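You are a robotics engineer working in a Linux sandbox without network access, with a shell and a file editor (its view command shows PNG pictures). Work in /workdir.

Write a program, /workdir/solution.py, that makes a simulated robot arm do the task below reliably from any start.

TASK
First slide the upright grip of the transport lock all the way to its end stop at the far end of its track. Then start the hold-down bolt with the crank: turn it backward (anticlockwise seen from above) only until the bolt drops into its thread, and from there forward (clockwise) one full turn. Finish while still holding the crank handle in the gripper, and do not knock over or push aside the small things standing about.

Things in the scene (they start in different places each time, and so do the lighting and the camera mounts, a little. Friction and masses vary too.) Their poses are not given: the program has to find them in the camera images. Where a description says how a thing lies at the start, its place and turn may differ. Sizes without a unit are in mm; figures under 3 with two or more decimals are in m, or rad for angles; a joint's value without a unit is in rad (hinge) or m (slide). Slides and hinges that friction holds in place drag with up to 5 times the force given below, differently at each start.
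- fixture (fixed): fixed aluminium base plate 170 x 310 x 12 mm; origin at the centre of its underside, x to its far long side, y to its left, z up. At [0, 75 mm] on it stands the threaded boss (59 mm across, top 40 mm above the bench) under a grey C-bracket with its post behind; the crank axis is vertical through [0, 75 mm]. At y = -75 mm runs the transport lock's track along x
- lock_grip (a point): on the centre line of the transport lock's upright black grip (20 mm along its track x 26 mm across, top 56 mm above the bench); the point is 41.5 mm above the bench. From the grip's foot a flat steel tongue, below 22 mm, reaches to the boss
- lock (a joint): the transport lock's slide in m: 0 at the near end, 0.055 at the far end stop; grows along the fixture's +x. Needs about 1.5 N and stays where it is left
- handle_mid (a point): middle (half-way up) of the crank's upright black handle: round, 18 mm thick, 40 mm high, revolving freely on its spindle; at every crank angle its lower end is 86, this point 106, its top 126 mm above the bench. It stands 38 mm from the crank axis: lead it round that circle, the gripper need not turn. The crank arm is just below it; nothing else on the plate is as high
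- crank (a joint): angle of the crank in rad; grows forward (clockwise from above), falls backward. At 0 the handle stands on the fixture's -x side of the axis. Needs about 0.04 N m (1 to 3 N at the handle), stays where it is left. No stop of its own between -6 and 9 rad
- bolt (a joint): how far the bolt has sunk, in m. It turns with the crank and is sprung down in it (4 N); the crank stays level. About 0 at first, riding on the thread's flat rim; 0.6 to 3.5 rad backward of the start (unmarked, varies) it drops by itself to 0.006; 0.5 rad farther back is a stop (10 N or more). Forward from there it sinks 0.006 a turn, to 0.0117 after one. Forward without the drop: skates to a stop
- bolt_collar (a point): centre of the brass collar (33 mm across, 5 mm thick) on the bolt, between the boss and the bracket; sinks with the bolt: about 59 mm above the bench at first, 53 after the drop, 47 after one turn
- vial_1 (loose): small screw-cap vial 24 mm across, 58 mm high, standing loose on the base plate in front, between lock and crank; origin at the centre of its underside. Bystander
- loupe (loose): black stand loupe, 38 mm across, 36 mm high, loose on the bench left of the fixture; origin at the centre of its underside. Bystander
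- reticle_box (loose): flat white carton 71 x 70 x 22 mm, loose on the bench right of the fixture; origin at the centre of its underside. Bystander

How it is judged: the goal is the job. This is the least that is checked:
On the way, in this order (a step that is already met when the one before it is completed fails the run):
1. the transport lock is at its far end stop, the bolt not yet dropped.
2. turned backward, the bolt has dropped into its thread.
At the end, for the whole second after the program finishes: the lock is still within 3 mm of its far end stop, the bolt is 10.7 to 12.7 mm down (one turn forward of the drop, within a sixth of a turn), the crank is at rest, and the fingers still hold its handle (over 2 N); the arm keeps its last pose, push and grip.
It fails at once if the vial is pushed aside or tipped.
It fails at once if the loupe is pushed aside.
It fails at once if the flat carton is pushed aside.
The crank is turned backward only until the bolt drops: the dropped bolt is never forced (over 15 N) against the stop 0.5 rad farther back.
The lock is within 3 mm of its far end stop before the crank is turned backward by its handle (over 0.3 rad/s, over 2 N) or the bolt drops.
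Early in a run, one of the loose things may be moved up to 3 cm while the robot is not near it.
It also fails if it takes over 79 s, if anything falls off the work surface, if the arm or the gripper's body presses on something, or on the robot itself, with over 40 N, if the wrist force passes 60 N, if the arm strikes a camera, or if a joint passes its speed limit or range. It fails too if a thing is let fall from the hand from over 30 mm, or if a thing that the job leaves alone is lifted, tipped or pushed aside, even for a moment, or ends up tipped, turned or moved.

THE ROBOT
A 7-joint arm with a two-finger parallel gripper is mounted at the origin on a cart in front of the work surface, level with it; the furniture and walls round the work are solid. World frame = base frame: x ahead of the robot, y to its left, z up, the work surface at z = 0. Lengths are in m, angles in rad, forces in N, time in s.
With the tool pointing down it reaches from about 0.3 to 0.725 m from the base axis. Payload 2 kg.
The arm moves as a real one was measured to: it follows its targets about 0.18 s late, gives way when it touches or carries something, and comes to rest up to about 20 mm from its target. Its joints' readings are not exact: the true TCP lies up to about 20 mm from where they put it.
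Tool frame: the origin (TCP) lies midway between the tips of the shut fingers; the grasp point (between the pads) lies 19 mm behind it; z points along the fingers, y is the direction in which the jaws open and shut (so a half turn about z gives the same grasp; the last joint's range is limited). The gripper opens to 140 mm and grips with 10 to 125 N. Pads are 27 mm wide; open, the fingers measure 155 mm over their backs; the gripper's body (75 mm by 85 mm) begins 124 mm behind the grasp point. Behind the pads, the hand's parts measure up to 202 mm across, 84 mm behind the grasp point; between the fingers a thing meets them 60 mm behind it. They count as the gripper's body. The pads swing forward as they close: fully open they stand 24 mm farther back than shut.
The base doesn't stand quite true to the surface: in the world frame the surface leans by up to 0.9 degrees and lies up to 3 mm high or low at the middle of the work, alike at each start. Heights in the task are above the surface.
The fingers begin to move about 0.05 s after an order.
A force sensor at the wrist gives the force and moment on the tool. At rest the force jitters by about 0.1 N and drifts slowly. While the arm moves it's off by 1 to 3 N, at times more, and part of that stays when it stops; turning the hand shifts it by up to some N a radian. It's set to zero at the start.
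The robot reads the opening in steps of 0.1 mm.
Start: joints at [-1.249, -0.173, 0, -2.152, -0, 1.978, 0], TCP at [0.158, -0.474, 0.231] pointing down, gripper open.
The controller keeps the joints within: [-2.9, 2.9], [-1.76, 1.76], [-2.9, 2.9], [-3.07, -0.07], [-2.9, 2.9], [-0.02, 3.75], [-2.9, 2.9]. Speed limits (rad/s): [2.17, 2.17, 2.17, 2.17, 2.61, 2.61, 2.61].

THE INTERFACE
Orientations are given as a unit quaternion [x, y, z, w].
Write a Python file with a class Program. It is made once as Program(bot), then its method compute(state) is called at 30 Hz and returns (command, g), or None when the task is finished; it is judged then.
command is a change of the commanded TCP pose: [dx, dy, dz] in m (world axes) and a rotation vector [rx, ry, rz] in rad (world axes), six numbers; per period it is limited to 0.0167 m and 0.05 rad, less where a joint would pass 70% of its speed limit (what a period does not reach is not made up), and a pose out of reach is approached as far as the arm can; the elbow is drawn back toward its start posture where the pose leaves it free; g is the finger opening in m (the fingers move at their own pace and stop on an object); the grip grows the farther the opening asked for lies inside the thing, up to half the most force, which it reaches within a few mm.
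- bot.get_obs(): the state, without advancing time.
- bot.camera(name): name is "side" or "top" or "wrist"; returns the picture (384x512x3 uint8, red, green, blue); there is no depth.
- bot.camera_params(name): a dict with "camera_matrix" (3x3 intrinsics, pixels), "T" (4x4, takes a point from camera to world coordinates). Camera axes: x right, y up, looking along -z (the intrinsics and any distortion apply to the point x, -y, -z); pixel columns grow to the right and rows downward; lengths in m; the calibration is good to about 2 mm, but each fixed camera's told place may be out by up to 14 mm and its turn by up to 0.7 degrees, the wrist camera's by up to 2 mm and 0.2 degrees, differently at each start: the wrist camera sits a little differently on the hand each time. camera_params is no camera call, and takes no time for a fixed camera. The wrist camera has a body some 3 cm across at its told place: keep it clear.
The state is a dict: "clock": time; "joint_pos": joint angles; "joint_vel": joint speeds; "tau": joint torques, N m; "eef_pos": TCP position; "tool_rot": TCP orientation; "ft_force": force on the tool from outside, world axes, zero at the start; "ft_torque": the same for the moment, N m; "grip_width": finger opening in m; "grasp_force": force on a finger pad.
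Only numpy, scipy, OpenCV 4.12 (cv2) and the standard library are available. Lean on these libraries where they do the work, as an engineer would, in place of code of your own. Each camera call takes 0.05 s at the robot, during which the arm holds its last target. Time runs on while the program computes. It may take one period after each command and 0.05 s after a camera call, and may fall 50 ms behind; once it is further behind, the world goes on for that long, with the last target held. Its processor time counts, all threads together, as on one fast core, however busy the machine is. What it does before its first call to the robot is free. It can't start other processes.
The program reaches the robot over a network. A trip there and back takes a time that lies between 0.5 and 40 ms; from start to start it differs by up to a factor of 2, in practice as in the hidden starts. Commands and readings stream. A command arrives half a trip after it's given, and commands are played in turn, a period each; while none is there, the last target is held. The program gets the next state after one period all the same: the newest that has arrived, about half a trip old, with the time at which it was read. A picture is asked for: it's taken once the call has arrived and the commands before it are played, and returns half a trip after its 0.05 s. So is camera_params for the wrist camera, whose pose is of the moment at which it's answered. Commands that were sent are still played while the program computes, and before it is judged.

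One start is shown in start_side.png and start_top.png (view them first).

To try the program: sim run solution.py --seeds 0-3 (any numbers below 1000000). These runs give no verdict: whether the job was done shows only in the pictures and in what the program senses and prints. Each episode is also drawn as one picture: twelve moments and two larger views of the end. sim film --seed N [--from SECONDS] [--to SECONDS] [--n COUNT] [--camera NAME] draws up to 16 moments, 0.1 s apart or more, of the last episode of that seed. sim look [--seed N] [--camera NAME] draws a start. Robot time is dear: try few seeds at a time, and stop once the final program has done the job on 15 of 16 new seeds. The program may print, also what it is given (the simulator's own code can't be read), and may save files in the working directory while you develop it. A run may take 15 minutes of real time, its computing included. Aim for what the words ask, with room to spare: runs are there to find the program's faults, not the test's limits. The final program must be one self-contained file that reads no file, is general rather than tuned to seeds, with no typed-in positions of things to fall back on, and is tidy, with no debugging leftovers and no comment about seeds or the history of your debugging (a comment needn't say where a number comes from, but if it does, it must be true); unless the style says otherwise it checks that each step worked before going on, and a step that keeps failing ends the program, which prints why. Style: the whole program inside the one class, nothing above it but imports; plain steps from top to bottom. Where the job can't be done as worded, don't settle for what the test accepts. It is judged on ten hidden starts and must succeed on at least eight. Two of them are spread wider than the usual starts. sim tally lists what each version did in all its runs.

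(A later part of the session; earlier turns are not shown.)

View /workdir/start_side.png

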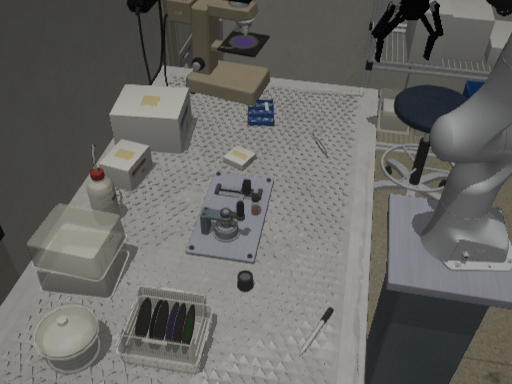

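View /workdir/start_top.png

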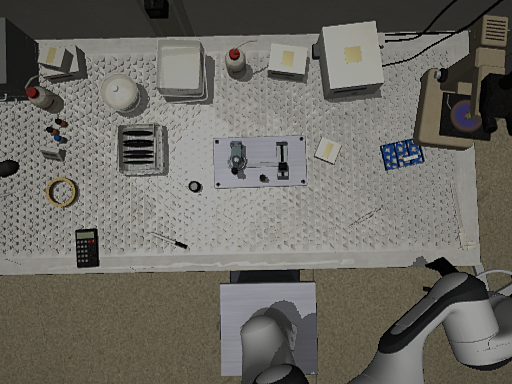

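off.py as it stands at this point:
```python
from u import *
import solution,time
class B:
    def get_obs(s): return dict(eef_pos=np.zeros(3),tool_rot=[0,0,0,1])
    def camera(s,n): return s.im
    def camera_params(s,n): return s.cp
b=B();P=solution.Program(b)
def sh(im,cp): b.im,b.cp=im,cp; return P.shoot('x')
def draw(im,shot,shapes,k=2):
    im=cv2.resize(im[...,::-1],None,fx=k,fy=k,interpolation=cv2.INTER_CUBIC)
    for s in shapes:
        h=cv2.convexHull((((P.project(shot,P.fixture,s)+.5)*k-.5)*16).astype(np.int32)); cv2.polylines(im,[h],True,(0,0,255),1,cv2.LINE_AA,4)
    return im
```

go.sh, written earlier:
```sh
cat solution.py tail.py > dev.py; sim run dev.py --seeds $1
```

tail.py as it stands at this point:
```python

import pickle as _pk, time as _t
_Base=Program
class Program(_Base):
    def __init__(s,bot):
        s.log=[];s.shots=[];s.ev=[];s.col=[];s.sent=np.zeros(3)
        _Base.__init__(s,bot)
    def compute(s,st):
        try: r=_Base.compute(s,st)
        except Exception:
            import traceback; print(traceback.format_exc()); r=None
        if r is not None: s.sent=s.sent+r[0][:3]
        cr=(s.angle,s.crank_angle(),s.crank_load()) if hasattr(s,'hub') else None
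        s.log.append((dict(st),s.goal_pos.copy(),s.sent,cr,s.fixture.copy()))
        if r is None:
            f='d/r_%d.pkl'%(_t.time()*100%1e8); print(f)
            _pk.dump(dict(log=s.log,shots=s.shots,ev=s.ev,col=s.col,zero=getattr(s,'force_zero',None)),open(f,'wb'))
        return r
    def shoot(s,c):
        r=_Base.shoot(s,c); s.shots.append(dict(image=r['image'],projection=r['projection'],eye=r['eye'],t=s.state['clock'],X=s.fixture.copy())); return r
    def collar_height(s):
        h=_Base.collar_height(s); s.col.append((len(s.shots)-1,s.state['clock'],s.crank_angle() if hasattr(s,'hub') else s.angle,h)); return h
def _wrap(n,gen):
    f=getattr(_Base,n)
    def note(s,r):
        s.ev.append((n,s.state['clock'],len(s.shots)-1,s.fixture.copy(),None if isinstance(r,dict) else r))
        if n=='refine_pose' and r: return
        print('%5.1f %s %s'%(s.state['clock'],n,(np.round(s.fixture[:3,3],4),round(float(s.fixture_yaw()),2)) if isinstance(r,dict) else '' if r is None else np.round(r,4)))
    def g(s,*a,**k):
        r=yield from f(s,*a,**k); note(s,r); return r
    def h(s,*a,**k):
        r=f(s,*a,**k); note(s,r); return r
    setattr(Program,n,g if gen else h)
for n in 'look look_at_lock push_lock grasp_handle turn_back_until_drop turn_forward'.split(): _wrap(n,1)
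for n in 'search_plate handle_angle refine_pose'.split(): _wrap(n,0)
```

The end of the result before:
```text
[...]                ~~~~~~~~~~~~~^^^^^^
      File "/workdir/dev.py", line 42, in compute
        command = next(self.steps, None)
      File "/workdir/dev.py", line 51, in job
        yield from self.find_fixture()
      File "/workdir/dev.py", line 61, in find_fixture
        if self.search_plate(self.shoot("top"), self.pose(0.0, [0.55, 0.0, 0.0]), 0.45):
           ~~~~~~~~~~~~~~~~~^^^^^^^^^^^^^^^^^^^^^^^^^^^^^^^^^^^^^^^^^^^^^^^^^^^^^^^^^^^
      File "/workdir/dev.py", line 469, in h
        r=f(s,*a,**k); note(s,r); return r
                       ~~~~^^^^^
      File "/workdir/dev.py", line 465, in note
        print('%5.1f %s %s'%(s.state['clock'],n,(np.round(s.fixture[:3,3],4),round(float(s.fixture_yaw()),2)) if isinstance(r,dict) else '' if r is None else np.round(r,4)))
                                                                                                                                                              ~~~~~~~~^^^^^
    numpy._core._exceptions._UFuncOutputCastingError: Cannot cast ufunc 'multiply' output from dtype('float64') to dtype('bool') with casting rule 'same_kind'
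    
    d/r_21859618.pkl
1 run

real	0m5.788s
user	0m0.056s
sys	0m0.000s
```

```bash
cd /workdir; sed -i 's/np.round(r,4)/np.round(np.array(r,float),4)/' tail.py; rm d/r_*; time bash go.sh 1
```

```text
seed 1: ran (44.16 s, 0.32 s of it while the program computed)
  peaks (forces smoothed over 0.04 s; joint_speed as a share of its limit): {'wrist_N': 22.27, 'joint_speed': 0.71}
  printed:
      0.0 search_plate 1.0
      3.2 search_plate 1.0
      4.2 look (array([0.537 , 0.1168, 0.0047]), 0.85)
      4.2 look_at_lock -0.032
     13.0 push_lock 1.0
     15.2 look (array([0.5364, 0.1165, 0.0037]), 0.84)
     15.2 look_at_lock 0.0225
     15.7 look (array([0.5364, 0.1166, 0.0037]), 0.84)
     15.7 handle_angle 0.1084
     18.6 look (array([0.5353, 0.1223, 0.0049]), 0.85)
     18.6 handle_angle -0.0166
     24.1 grasp_handle 
     33.5 turn_back_until_drop [-2.1135  0.0569]
     42.5 turn_forward 
    depth 0.005375000000000005
    d/r_21868811.pkl
seed 1 drawn, picture: /workdir/pics/film_4_1.png
1 run

real	1m33.564s
user	0m0.029s
sys	0m0.021s
```

```bash
cd /workdir; cat > an.py <<'E'
from off import *
import sys
D=pickle.load(open(sys.argv[1],'rb'))
L=D['log'];t=np.array([x[0]['clock'] for x in L])
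def plot(series,x,w=1500,h=230):
    im=np.full((h,w,3),255,np.uint8); Y=np.concatenate([s for s in series.values()]); lo,hi=np.nanmin(Y),np.nanmax(Y)+1e-9
    fx=lambda v:50+(v-x[0])/(x[-1]-x[0])*(w-60); fy=lambda v:h-15-(v-lo)/(hi-lo)*(h-30)
    for v in np.linspace(lo,hi,5): cv2.line(im,(50,int(fy(v))),(w,int(fy(v))),(220,)*3); cv2.putText(im,'%.1f'%v,(0,int(fy(v))+4),0,.4,(0,0,0))
    for v in np.arange(np.ceil(x[0]),x[-1],2): cv2.line(im,(int(fx(v)),0),(int(fx(v)),h),(230,)*3); cv2.putText(im,'%d'%v,(int(fx(v)),h-2),0,.4,(0,0,0))
    for k,(n,s) in enumerate(series.items()):
        c=[(0,0,220),(0,150,0),(220,0,0),(0,0,0)][k]; m=np.isfinite(s); cv2.polylines(im,[np.c_[fx(x[m]),fy(s[m])].astype(np.int32)],False,c,1,cv2.LINE_AA); cv2.putText(im,n,(60+150*k,12),0,.45,c)
    return im
X=L[-1][4];F=np.array([x[0]['ft_force'] for x in L])@X[:3,:3];p=np.array([x[0]['eef_pos'] for x in L]);g=np.array([x[1] for x in L])
pf=(p-X[:3,3])@X[:3,:3]*1e3; e=np.clip((g-p)@X[:3,:3]*1e3,-15,15)
cr=np.array([x[3] or (np.nan,)*3 for x in L])
col=np.full(len(t),np.nan)
for i,tt,a,h in D['col']: col[np.searchsorted(t,tt)]=np.nan if h is None else h*1e3
o=[plot(dict(Fx=F[:,0],Fy=F[:,1],Fz=F[:,2]),t),plot(dict(x=np.clip(pf[:,0],-100,200),y=np.clip(pf[:,1],-100,200),z=pf[:,2]),t),plot(dict(ex=e[:,0],ey=e[:,1],ez=e[:,2]),t)]
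if D['col']: o+=[plot(dict(cmd=cr[:,0],ang=cr[:,1],load=cr[:,2]),t),plot(dict(collar=col),t)]
cv2.imwrite('v.png',np.vstack(o))
print('grip',L[-1][0]['grip_width'],L[-1][0]['grasp_force'],L[-1][0]['joint_pos'])
print([(round(a,2),h and round(h*1e3,1)) for i,tt,a,h in [(i,tt,float(a),h and float(h)) for i,tt,a,h in D['col']]])
o=[]
for n,tt,i,Xe,r in D['ev']:
    if n=='handle_angle':
        P.fixture=Xe;S=D['shots'][i];o.append(draw(S['image'],S,[P.upright(P.on_circle(r,0)[:2],.009,.087,.1255)]+[P.upright(c[:2],.0065,c[2],c[2]) for c in P.SCREWS])[:600,:1000])
o=[np.hstack(o[-2:])]
if D['col']:
    n=len(D['col']);ids=list(np.linspace(0,n-5,12).astype(int))+[n-4,n-3,n-2,n-1];q=[]
    for k in ids:
        i,tt,a,h=D['col'][k];S=D['shots'][i];P.fixture=S['X'];u,v=P.project(S,S['X'],np.array([0,.075,.06])).astype(int)
        im=cv2.resize(S['image'][v-50:v+50,u-50:u+50,::-1],(250,250),interpolation=cv2.INTER_CUBIC);cv2.putText(im,'%.2f %s'%(a,h and round(h*1e3,1)),(3,14),0,.5,(0,0,255));q.append(im)
    o+=[np.hstack(q[:8]),np.hstack(q[8:])]
cv2.imwrite('v2.png',np.vstack(o))
E
python3 an.py d/r_21868811.pkl
```

View /workdir/v.png

View /workdir/v2.png

View /workdir/pics/film_4_1.png

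```text
grip 0.014903999999999999 62.57377726782124 [ 0.5955 -0.0751  0.0242 -2.4795 -0.7561  2.2423  2.0681]
[(-0.02, 58.3), (-0.02, 58.5), (-0.02, 58.5), (-0.02, 58.8), (-0.03, 58.8), (-0.04, 58.8), (-0.06, 59.0), (-0.08, 59.0), (-0.12, 59.3), (-0.16, 59.3), (-0.21, 59.3), (-0.26, 59.3), (-0.31, 59.3), (-0.36, 59.0), (-0.41, 59.0), (-0.46, 58.8), (-0.52, 58.8), (-0.57, 59.0), (-0.62, 58.5), (-0.67, 58.8), (-0.72, 58.5), (-0.78, 58.5), (-0.83, 58.5), (-0.89, 58.3), (-0.94, 58.3), (-1.0, 58.0), (-1.06, 58.0), (-1.11, 58.0), (-1.17, 57.8), (-1.23, 57.8), (-1.29, 57.5), (-1.34, 57.3), (-1.39, 57.3), (-1.44, 57.3), (-1.5, 57.3), (-1.55, 57.3), (-1.6, 57.0), (-1.66, 57.0), (-1.71, 57.0), (-1.77, 57.3), (-1.82, 57.0), (-1.88, 57.0), (-1.94, 56.8), (-2.0, 56.9), (-2.05, 56.4), (-2.11, 51.3), (6.26, 51.5)]
```

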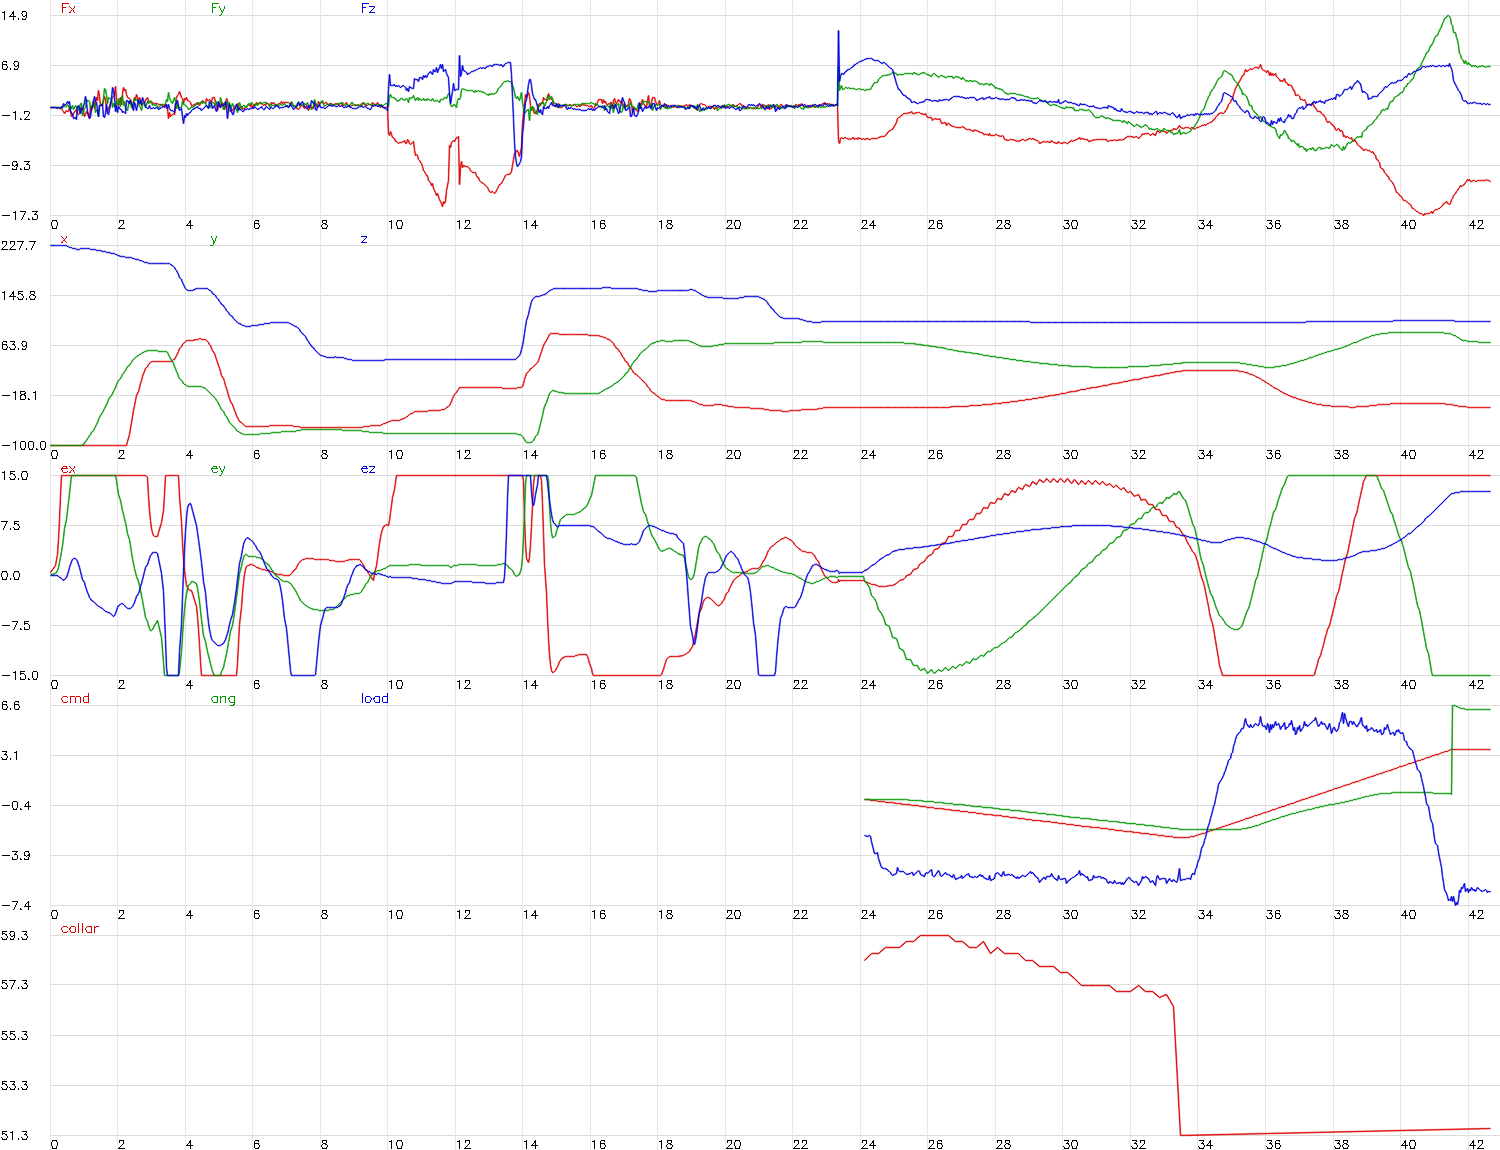

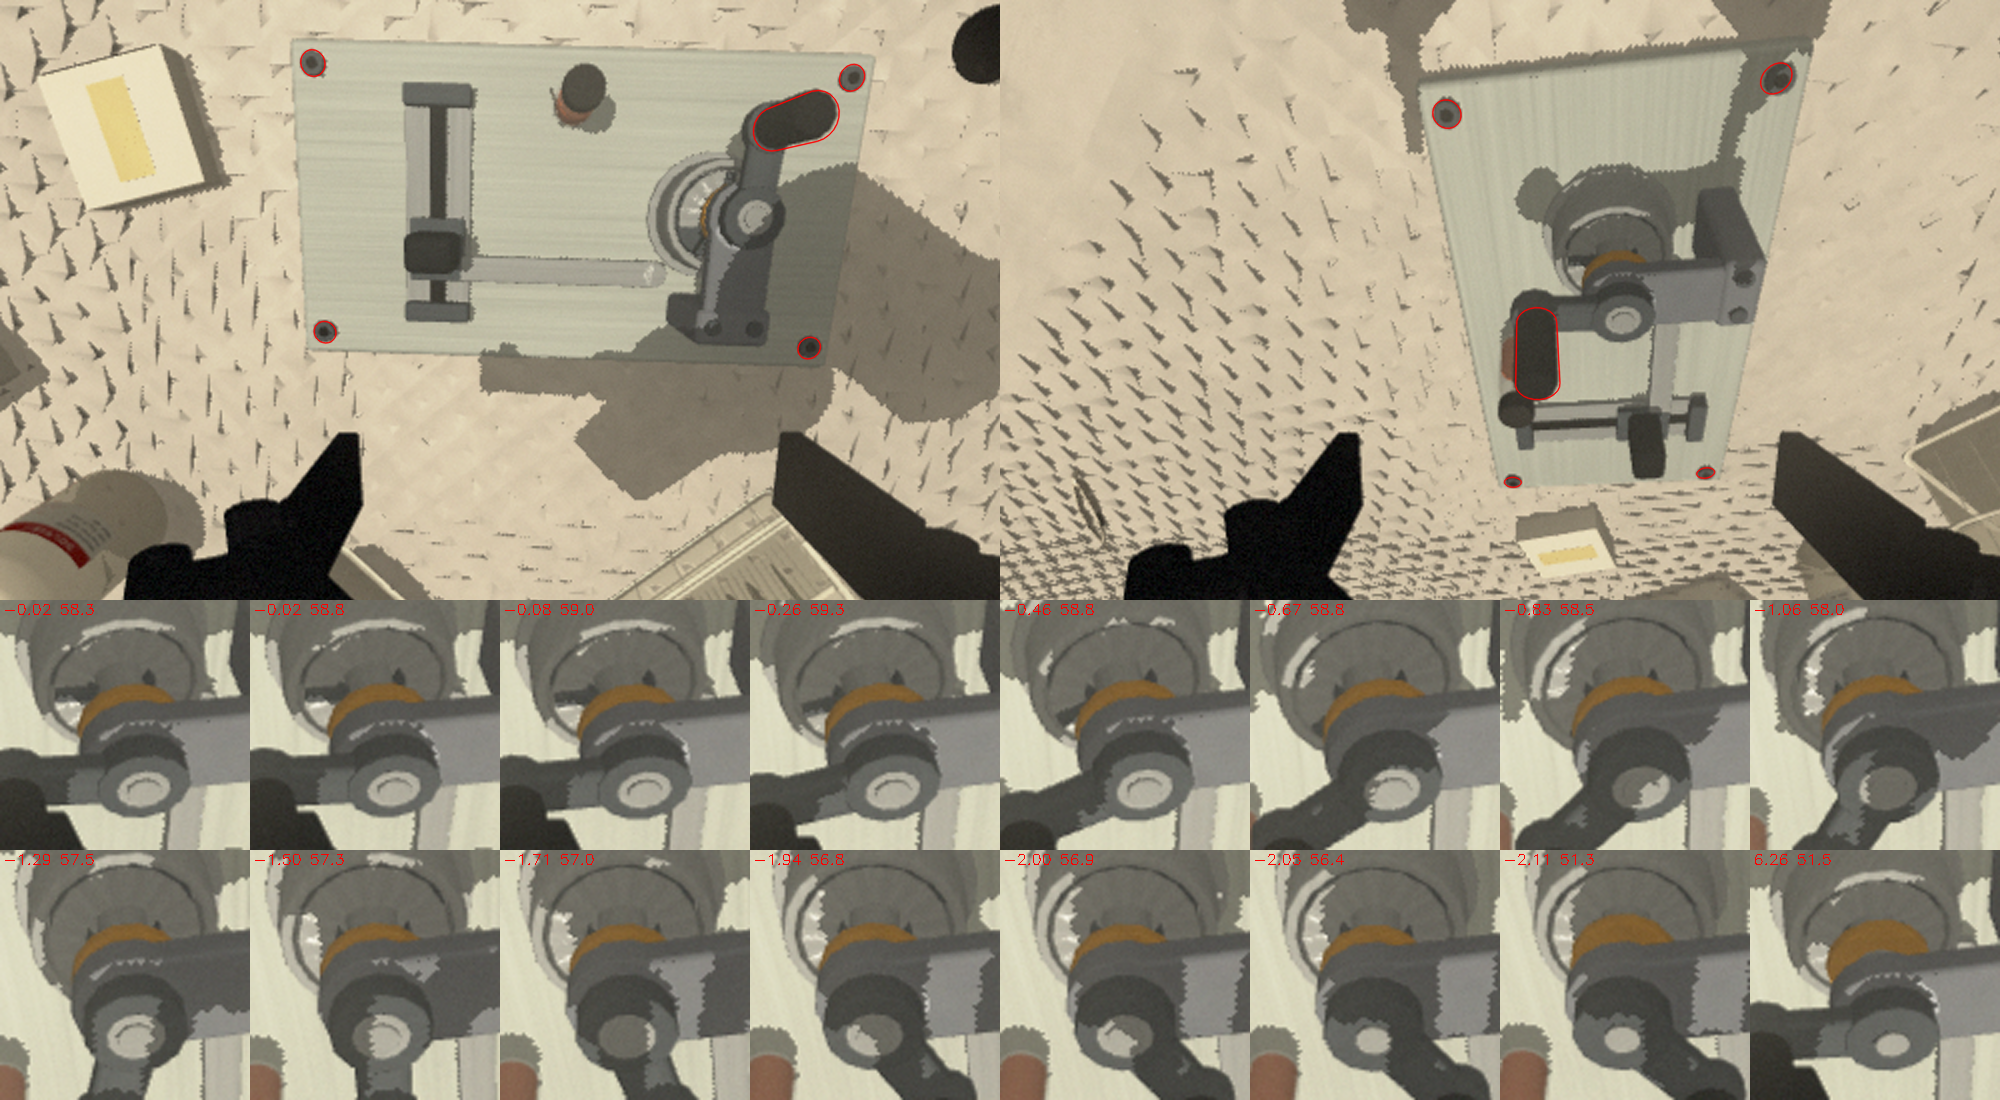

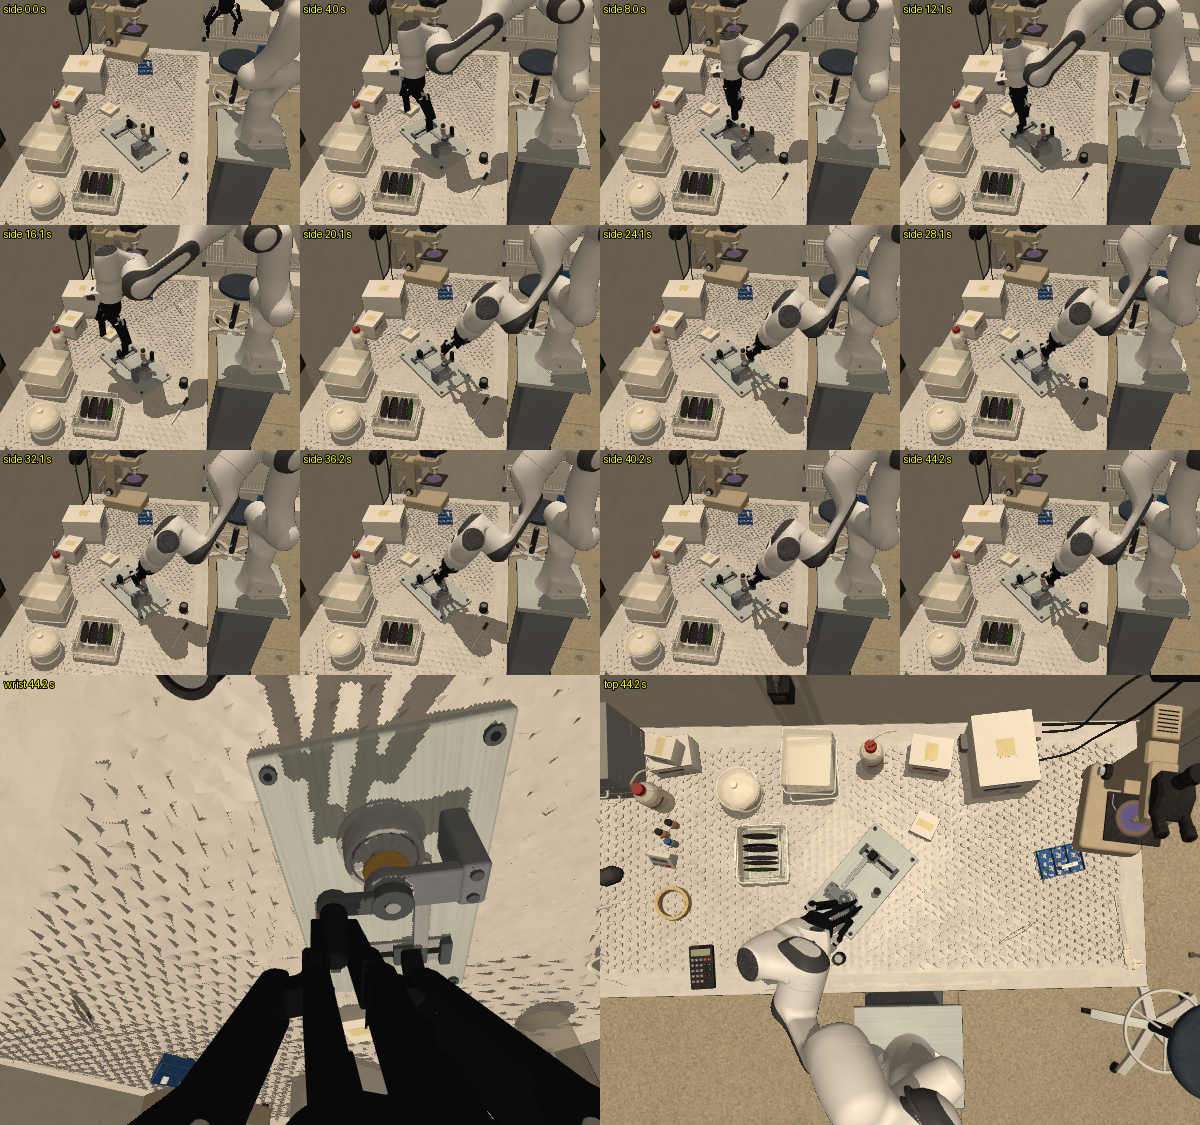

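```bash
cd /workdir; cat > t2.py <<'E'
from off import *
D=pickle.load(open('d/r_21868811.pkl','rb'))
for x in D['log'][::3]:
    st=x[0];X=x[4]
    if 9<st['clock']<14.3: print(round(st['clock'],2),np.round((st['eef_pos']-X[:3,3])@X[:3,:3]*1e3,1),np.round((x[1]-X[:3,3])@X[:3,:3]*1e3,1),np.round(st['ft_force']@X[:3,:3],1),np.round(st['ft_torque']@X[:3,:3],2),st['grip_width'])
l,s=pickle.load(open('d/p2.pkl','rb'))
S=[sh(im,cp) for n,im,cp,st in s[:9]]
for i in (4,5):
    q=D['shots'][i];q['light']=np.log(q['image'].mean(2,dtype='f4')+8);S.append(q)
for z,sx,sy in((.0155,.073,.143),(.0135,.073,.143),(.0135,.074,.144),(.0135,.075,.145)):
    P.SCREWS=np.array([[-sx,-sy,z],[sx,-sy,z],[sx,sy,z],[-sx,sy,z]]);r=[];zz=[]
    for q in S:
        P.fixture=D['shots'][4]['X'].copy();ok=P.refine_pose(q);P.refine_pose(q)
        P.shoot=lambda n:q
        r.append(P.handle_angle(q) if ok else np.nan);zz.append(P.collar_height() or np.nan)
    print(z,sx,np.array(r),np.array(zz)*1e3)
E
python3 t2.py; sim film --seed 1 --from 9.5 --to 14.5 --n 12 --camera wrist
```

```text
9.09 [-67.9 -72.2  37.6] [-65.5 -75.   39. ] [ 0.4  0.4 -0.2] [-0.08  0.    0.01] 0.0040019999999999995
9.19 [-67.6 -72.4  37.5] [-65.5 -75.   39. ] [0.4 0.3 0.2] [-0.06  0.    0.01] 0.0040019999999999995
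9.29 [-66.9 -73.1  37.8] [-65.5 -75.   39. ] [0.8 0.8 0. ] [-0.06  0.01  0.01] 0.0040019999999999995
9.39 [-66.1 -73.9  38.3] [-65.5 -75.   39. ] [ 0.3  0.7 -0.2] [-0.07 -0.    0.01] 0.0040019999999999995
9.49 [-65.3 -74.7  38.6] [-65.5 -75.   39. ] [ 0.5  0.5 -0.2] [-0.07  0.01  0.01] 0.0040019999999999995
9.59 [-64.7 -75.3  38.8] [-65.5 -75.   39. ] [0.7 0.5 0.2] [-0.08 -0.01  0.01] 0.0040019999999999995
9.69 [-64.5 -75.6  38.8] [-62. -75.  39.] [0.8 0.3 0.2] [-0.07 -0.    0.01] 0.0040019999999999995
9.79 [-64.1 -75.8  38.8] [-58.5 -75.   39. ] [-0.   0.4  0.4] [-0.07  0.04  0.01] 0.0040019999999999995
9.89 [-62.2 -76.   39. ] [-55. -75.  39.] [ 0.   0.4 -0. ] [-0.06  0.04  0.02] 0.0040019999999999995
9.99 [-59.  -76.3  39.2] [-51.5 -75.   39. ] [ 0.2  0.5 -0.5] [-0.06  0.03  0.02] 0.0040019999999999995
10.09 [-57.3 -76.6  39.2] [-48. -75.  39.] [-3.9  2.   3.5] [0.6  1.49 0.05] 0.0040019999999999995
10.19 [-57.3 -76.5  39.2] [-44.5 -75.   39. ] [-5.   1.6  3.6] [0.38 1.86 0.04] 0.0040019999999999995
10.29 [-57.  -76.5  39.2] [-41. -75.  39.] [-5.7  1.   3.3] [0.32 2.02 0.04] 0.0040019999999999995
10.39 [-55.4 -76.5  39.2] [-37.5 -75.   39. ] [-5.7  1.4  3.2] [0.32 2.01 0.04] 0.0040019999999999995
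10.49 [-52.6 -76.6  39.2] [-34. -75.  39.] [-5.4  1.1  3.3] [0.31 2.01 0.04] 0.0040019999999999995
10.59 [-49.2 -76.6  39.2] [-30.5 -75.   39. ] [-5.3  1.2  3. ] [0.33 2.01 0.03] 0.0040019999999999995
10.69 [-45.7 -76.7  39.3] [-27. -75.  39.] [-6.   1.4  3.2] [0.34 2.01 0.03] 0.0040019999999999995
10.79 [-42.4 -76.7  39.3] [-23.5 -75.   39. ] [-6.9  1.3  4.6] [0.07 2.61 0.02] 0.0040019999999999995
10.89 [-41.9 -76.8  39.3] [-20. -75.  39.] [-7.9  1.5  4.4] [0.34 2.86 0.05] 0.0040019999999999995
10.99 [-41.7 -76.7  39.4] [-16.5 -75.   39. ] [-9.1  1.   4.7] [0.23 3.24 0.06] 0.0040019999999999995
11.09 [-41.2 -76.7  39.4] [-13. -75.  39.] [-10.4   1.1   4.7] [0.18 3.56 0.08] 0.0040019999999999995
11.19 [-41.  -76.7  39.5] [ -9.5 -75.   39. ] [-11.    1.3   5. ] [0.21 3.8  0.1 ] 0.0040019999999999995
11.29 [-40.6 -76.7  39.6] [ -6. -75.  39.] [-12.7   1.    5.4] [0.17 4.32 0.12] 0.0040019999999999995
11.39 [-40.1 -76.8  39.6] [ -2.5 -75.   39. ] [-13.5   0.9   5.7] [0.18 4.66 0.15] 0.0040019999999999995
11.49 [-39.9 -76.8  39.7] [  1. -75.  39.] [-14.    1.    5.5] [0.24 4.7  0.15] 0.0040019999999999995
11.59 [-39.3 -76.8  39.8] [  4.5 -75.   39. ] [-15.6   1.2   6.2] [0.17 5.27 0.18] 0.0040019999999999995
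11.69 [-38.3 -76.8  39.8] [  8. -75.  39.] [-15.5   1.5   5.8] [0.25 5.07 0.19] 0.0040019999999999995
11.79 [-34.3 -76.8  39.8] [ 11.5 -75.   39. ] [-11.9   2.2   4.7] [0.56 3.9  0.13] 0.0040019999999999995
11.89 [-24.9 -76.4  39.9] [ 15. -75.  39.] [-5.7  0.2  1.5] [-0.5   2.08  0.05] 0.0040019999999999995
11.99 [-13.7 -76.7  39.7] [ 17.8 -75.   39. ] [-5.6  0.4  2.7] [0.24 1.96 0.04] 0.0040019999999999995
12.09 [ -5.  -76.7  39.7] [ 19.3 -75.   39. ] [-4.7  1.4  2.8] [0.36 1.91 0.03] 0.0040019999999999995
12.19 [ -3.2 -76.8  39.7] [ 20.8 -75.   39. ] [-8.8  2.9  5.4] [0.78 3.07 0.05] 0.0040019999999999995
12.29 [ -3.2 -76.8  39.7] [ 22.3 -75.   39. ] [-9.6  2.8  5.7] [0.76 3.32 0.06] 0.0040019999999999995
12.39 [ -3.1 -76.8  39.7] [ 23.8 -75.   39. ] [-9.8  2.6  5.4] [0.71 3.39 0.06] 0.0040019999999999995
12.49 [ -3.1 -76.8  39.8] [ 25.3 -75.   39. ] [-10.3   2.6   5.7] [0.66 3.56 0.07] 0.0040019999999999995
12.59 [ -3.1 -76.8  39.8] [ 26.8 -75.   39. ] [-10.6   2.6   5.8] [0.62 3.75 0.08] 0.0040019999999999995
12.69 [ -3.1 -76.8  39.8] [ 28.3 -75.   39. ] [-11.5   2.6   6.2] [0.57 3.95 0.08] 0.0040019999999999995
12.79 [ -3.1 -76.7  39.8] [ 29.8 -75.   39. ] [-12.2   2.4   6.2] [0.53 4.16 0.1 ] 0.0040019999999999995
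12.89 [ -3.  -76.7  39.8] [ 31.3 -75.   39. ] [-12.7   2.1   6.2] [0.48 4.36 0.12] 0.0040019999999999995
12.99 [ -3.  -76.7  39.9] [ 32.8 -75.   39. ] [-13.3   1.8   6.4] [0.44 4.56 0.12] 0.0040019999999999995
13.09 [ -3.  -76.7  39.9] [ 30.8 -75.   39. ] [-13.6   2.1   6.5] [0.43 4.73 0.14] 0.0040019999999999995
13.19 [ -3.1 -76.7  39.9] [ 26.2 -75.   39. ] [-13.8   2.2   6.8] [0.52 4.7  0.14] 0.0040019999999999995
13.29 [ -3.2 -76.8  39.9] [ 21.2 -75.   39. ] [-12.9   3.    6.8] [0.74 4.41 0.12] 0.0040019999999999995
13.39 [ -3.2 -76.9  39.9] [ 18.1 -75.   39. ] [-12.    3.8   6.6] [1.03 4.11 0.11] 0.0040019999999999995
13.49 [ -3.3 -76.9  39.9] [ 17.8 -75.1  42.4] [-11.1   4.2   7. ] [1.17 3.81 0.11] 0.0040019999999999995
13.59 [ -3.4 -76.9  39.9] [ 17.8 -75.5  57.9] [-10.9   4.1   7.2] [1.19 3.75 0.1 ] 0.0040019999999999995
13.69 [ -3.4 -76.9  40.1] [ 17.8 -76.   80.7] [-9.4  3.4  1.7] [0.92 3.27 0.09] 0.0040019999999999995
13.79 [ -3.3 -76.9  40.9] [ 17.8 -76.7 105.4] [-7.2  1.6 -7.9] [0.19 2.48 0.07] 0.0040019999999999995
13.89 [ -3.1 -77.6  46.5] [ 17.8 -77.2 126.4] [-7.8  1.1 -9.2] [0.19 2.4  0.08] 0.0040019999999999995
13.99 [ -0.9 -80.4  63.1] [ 17.8 -77.5 138.1] [-2.6  0.9 -4.2] [0.07 0.55 0.03] 0.0040019999999999995
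14.09 [ 15.4 -88.6  94.1] [ 19.6 -74.9 139.9] [ 2.  -0.7  0.8] [-0.19 -0.16  0.  ] 0.0040019999999999995
14.19 [ 25.4 -91.1 123.2] [ 27.6 -62.9 143.9] [ 1.7 -2.1  4.6] [-0.11 -0.1   0.01] 0.0040019999999999995
14.29 [ 29.6 -88.7 138.9] [ 39.6 -45.2 149.8] [-0.1  0.2  2.2] [-0.12  0.08  0.01] 0.0040019999999999995
0.0155 0.073 [ 0.1084     nan  0.0834  0.0584  0.0834  0.0834  0.0834  0.0584  0.1334  0.1084 -0.0166] [62.625 58.    58.    58.5   58.75  57.875 58.25  57.75  58.5   62.5   60.75 ]
0.0135 0.073 [0.0834    nan 0.0834 0.0584 0.0834 0.0834 0.0834 0.0584 0.0834 0.0834 0.0334] [60.5   58.    56.    56.75  56.75  55.875 56.25  55.75  56.5   60.5   58.75 ]
0.0135 0.074 [0.1084    nan 0.0834 0.0584 0.1084 0.0834 0.1084 0.0584 0.1334 0.1084 0.0084] [63.5   58.    55.75  56.75  56.75  56.    56.375 56.    57.25  63.25  58.75 ]
0.0135 0.075 [ 0.1334     nan  0.1084  0.0834  0.1334  0.1084  0.1334  0.0584  0.1834  0.1334 -0.0166] [65.75  58.    55.625 56.5   57.    55.75  56.5   56.25  58.25  65.5   59.   ]
picture: /workdir/pics/part_0_1.png
```

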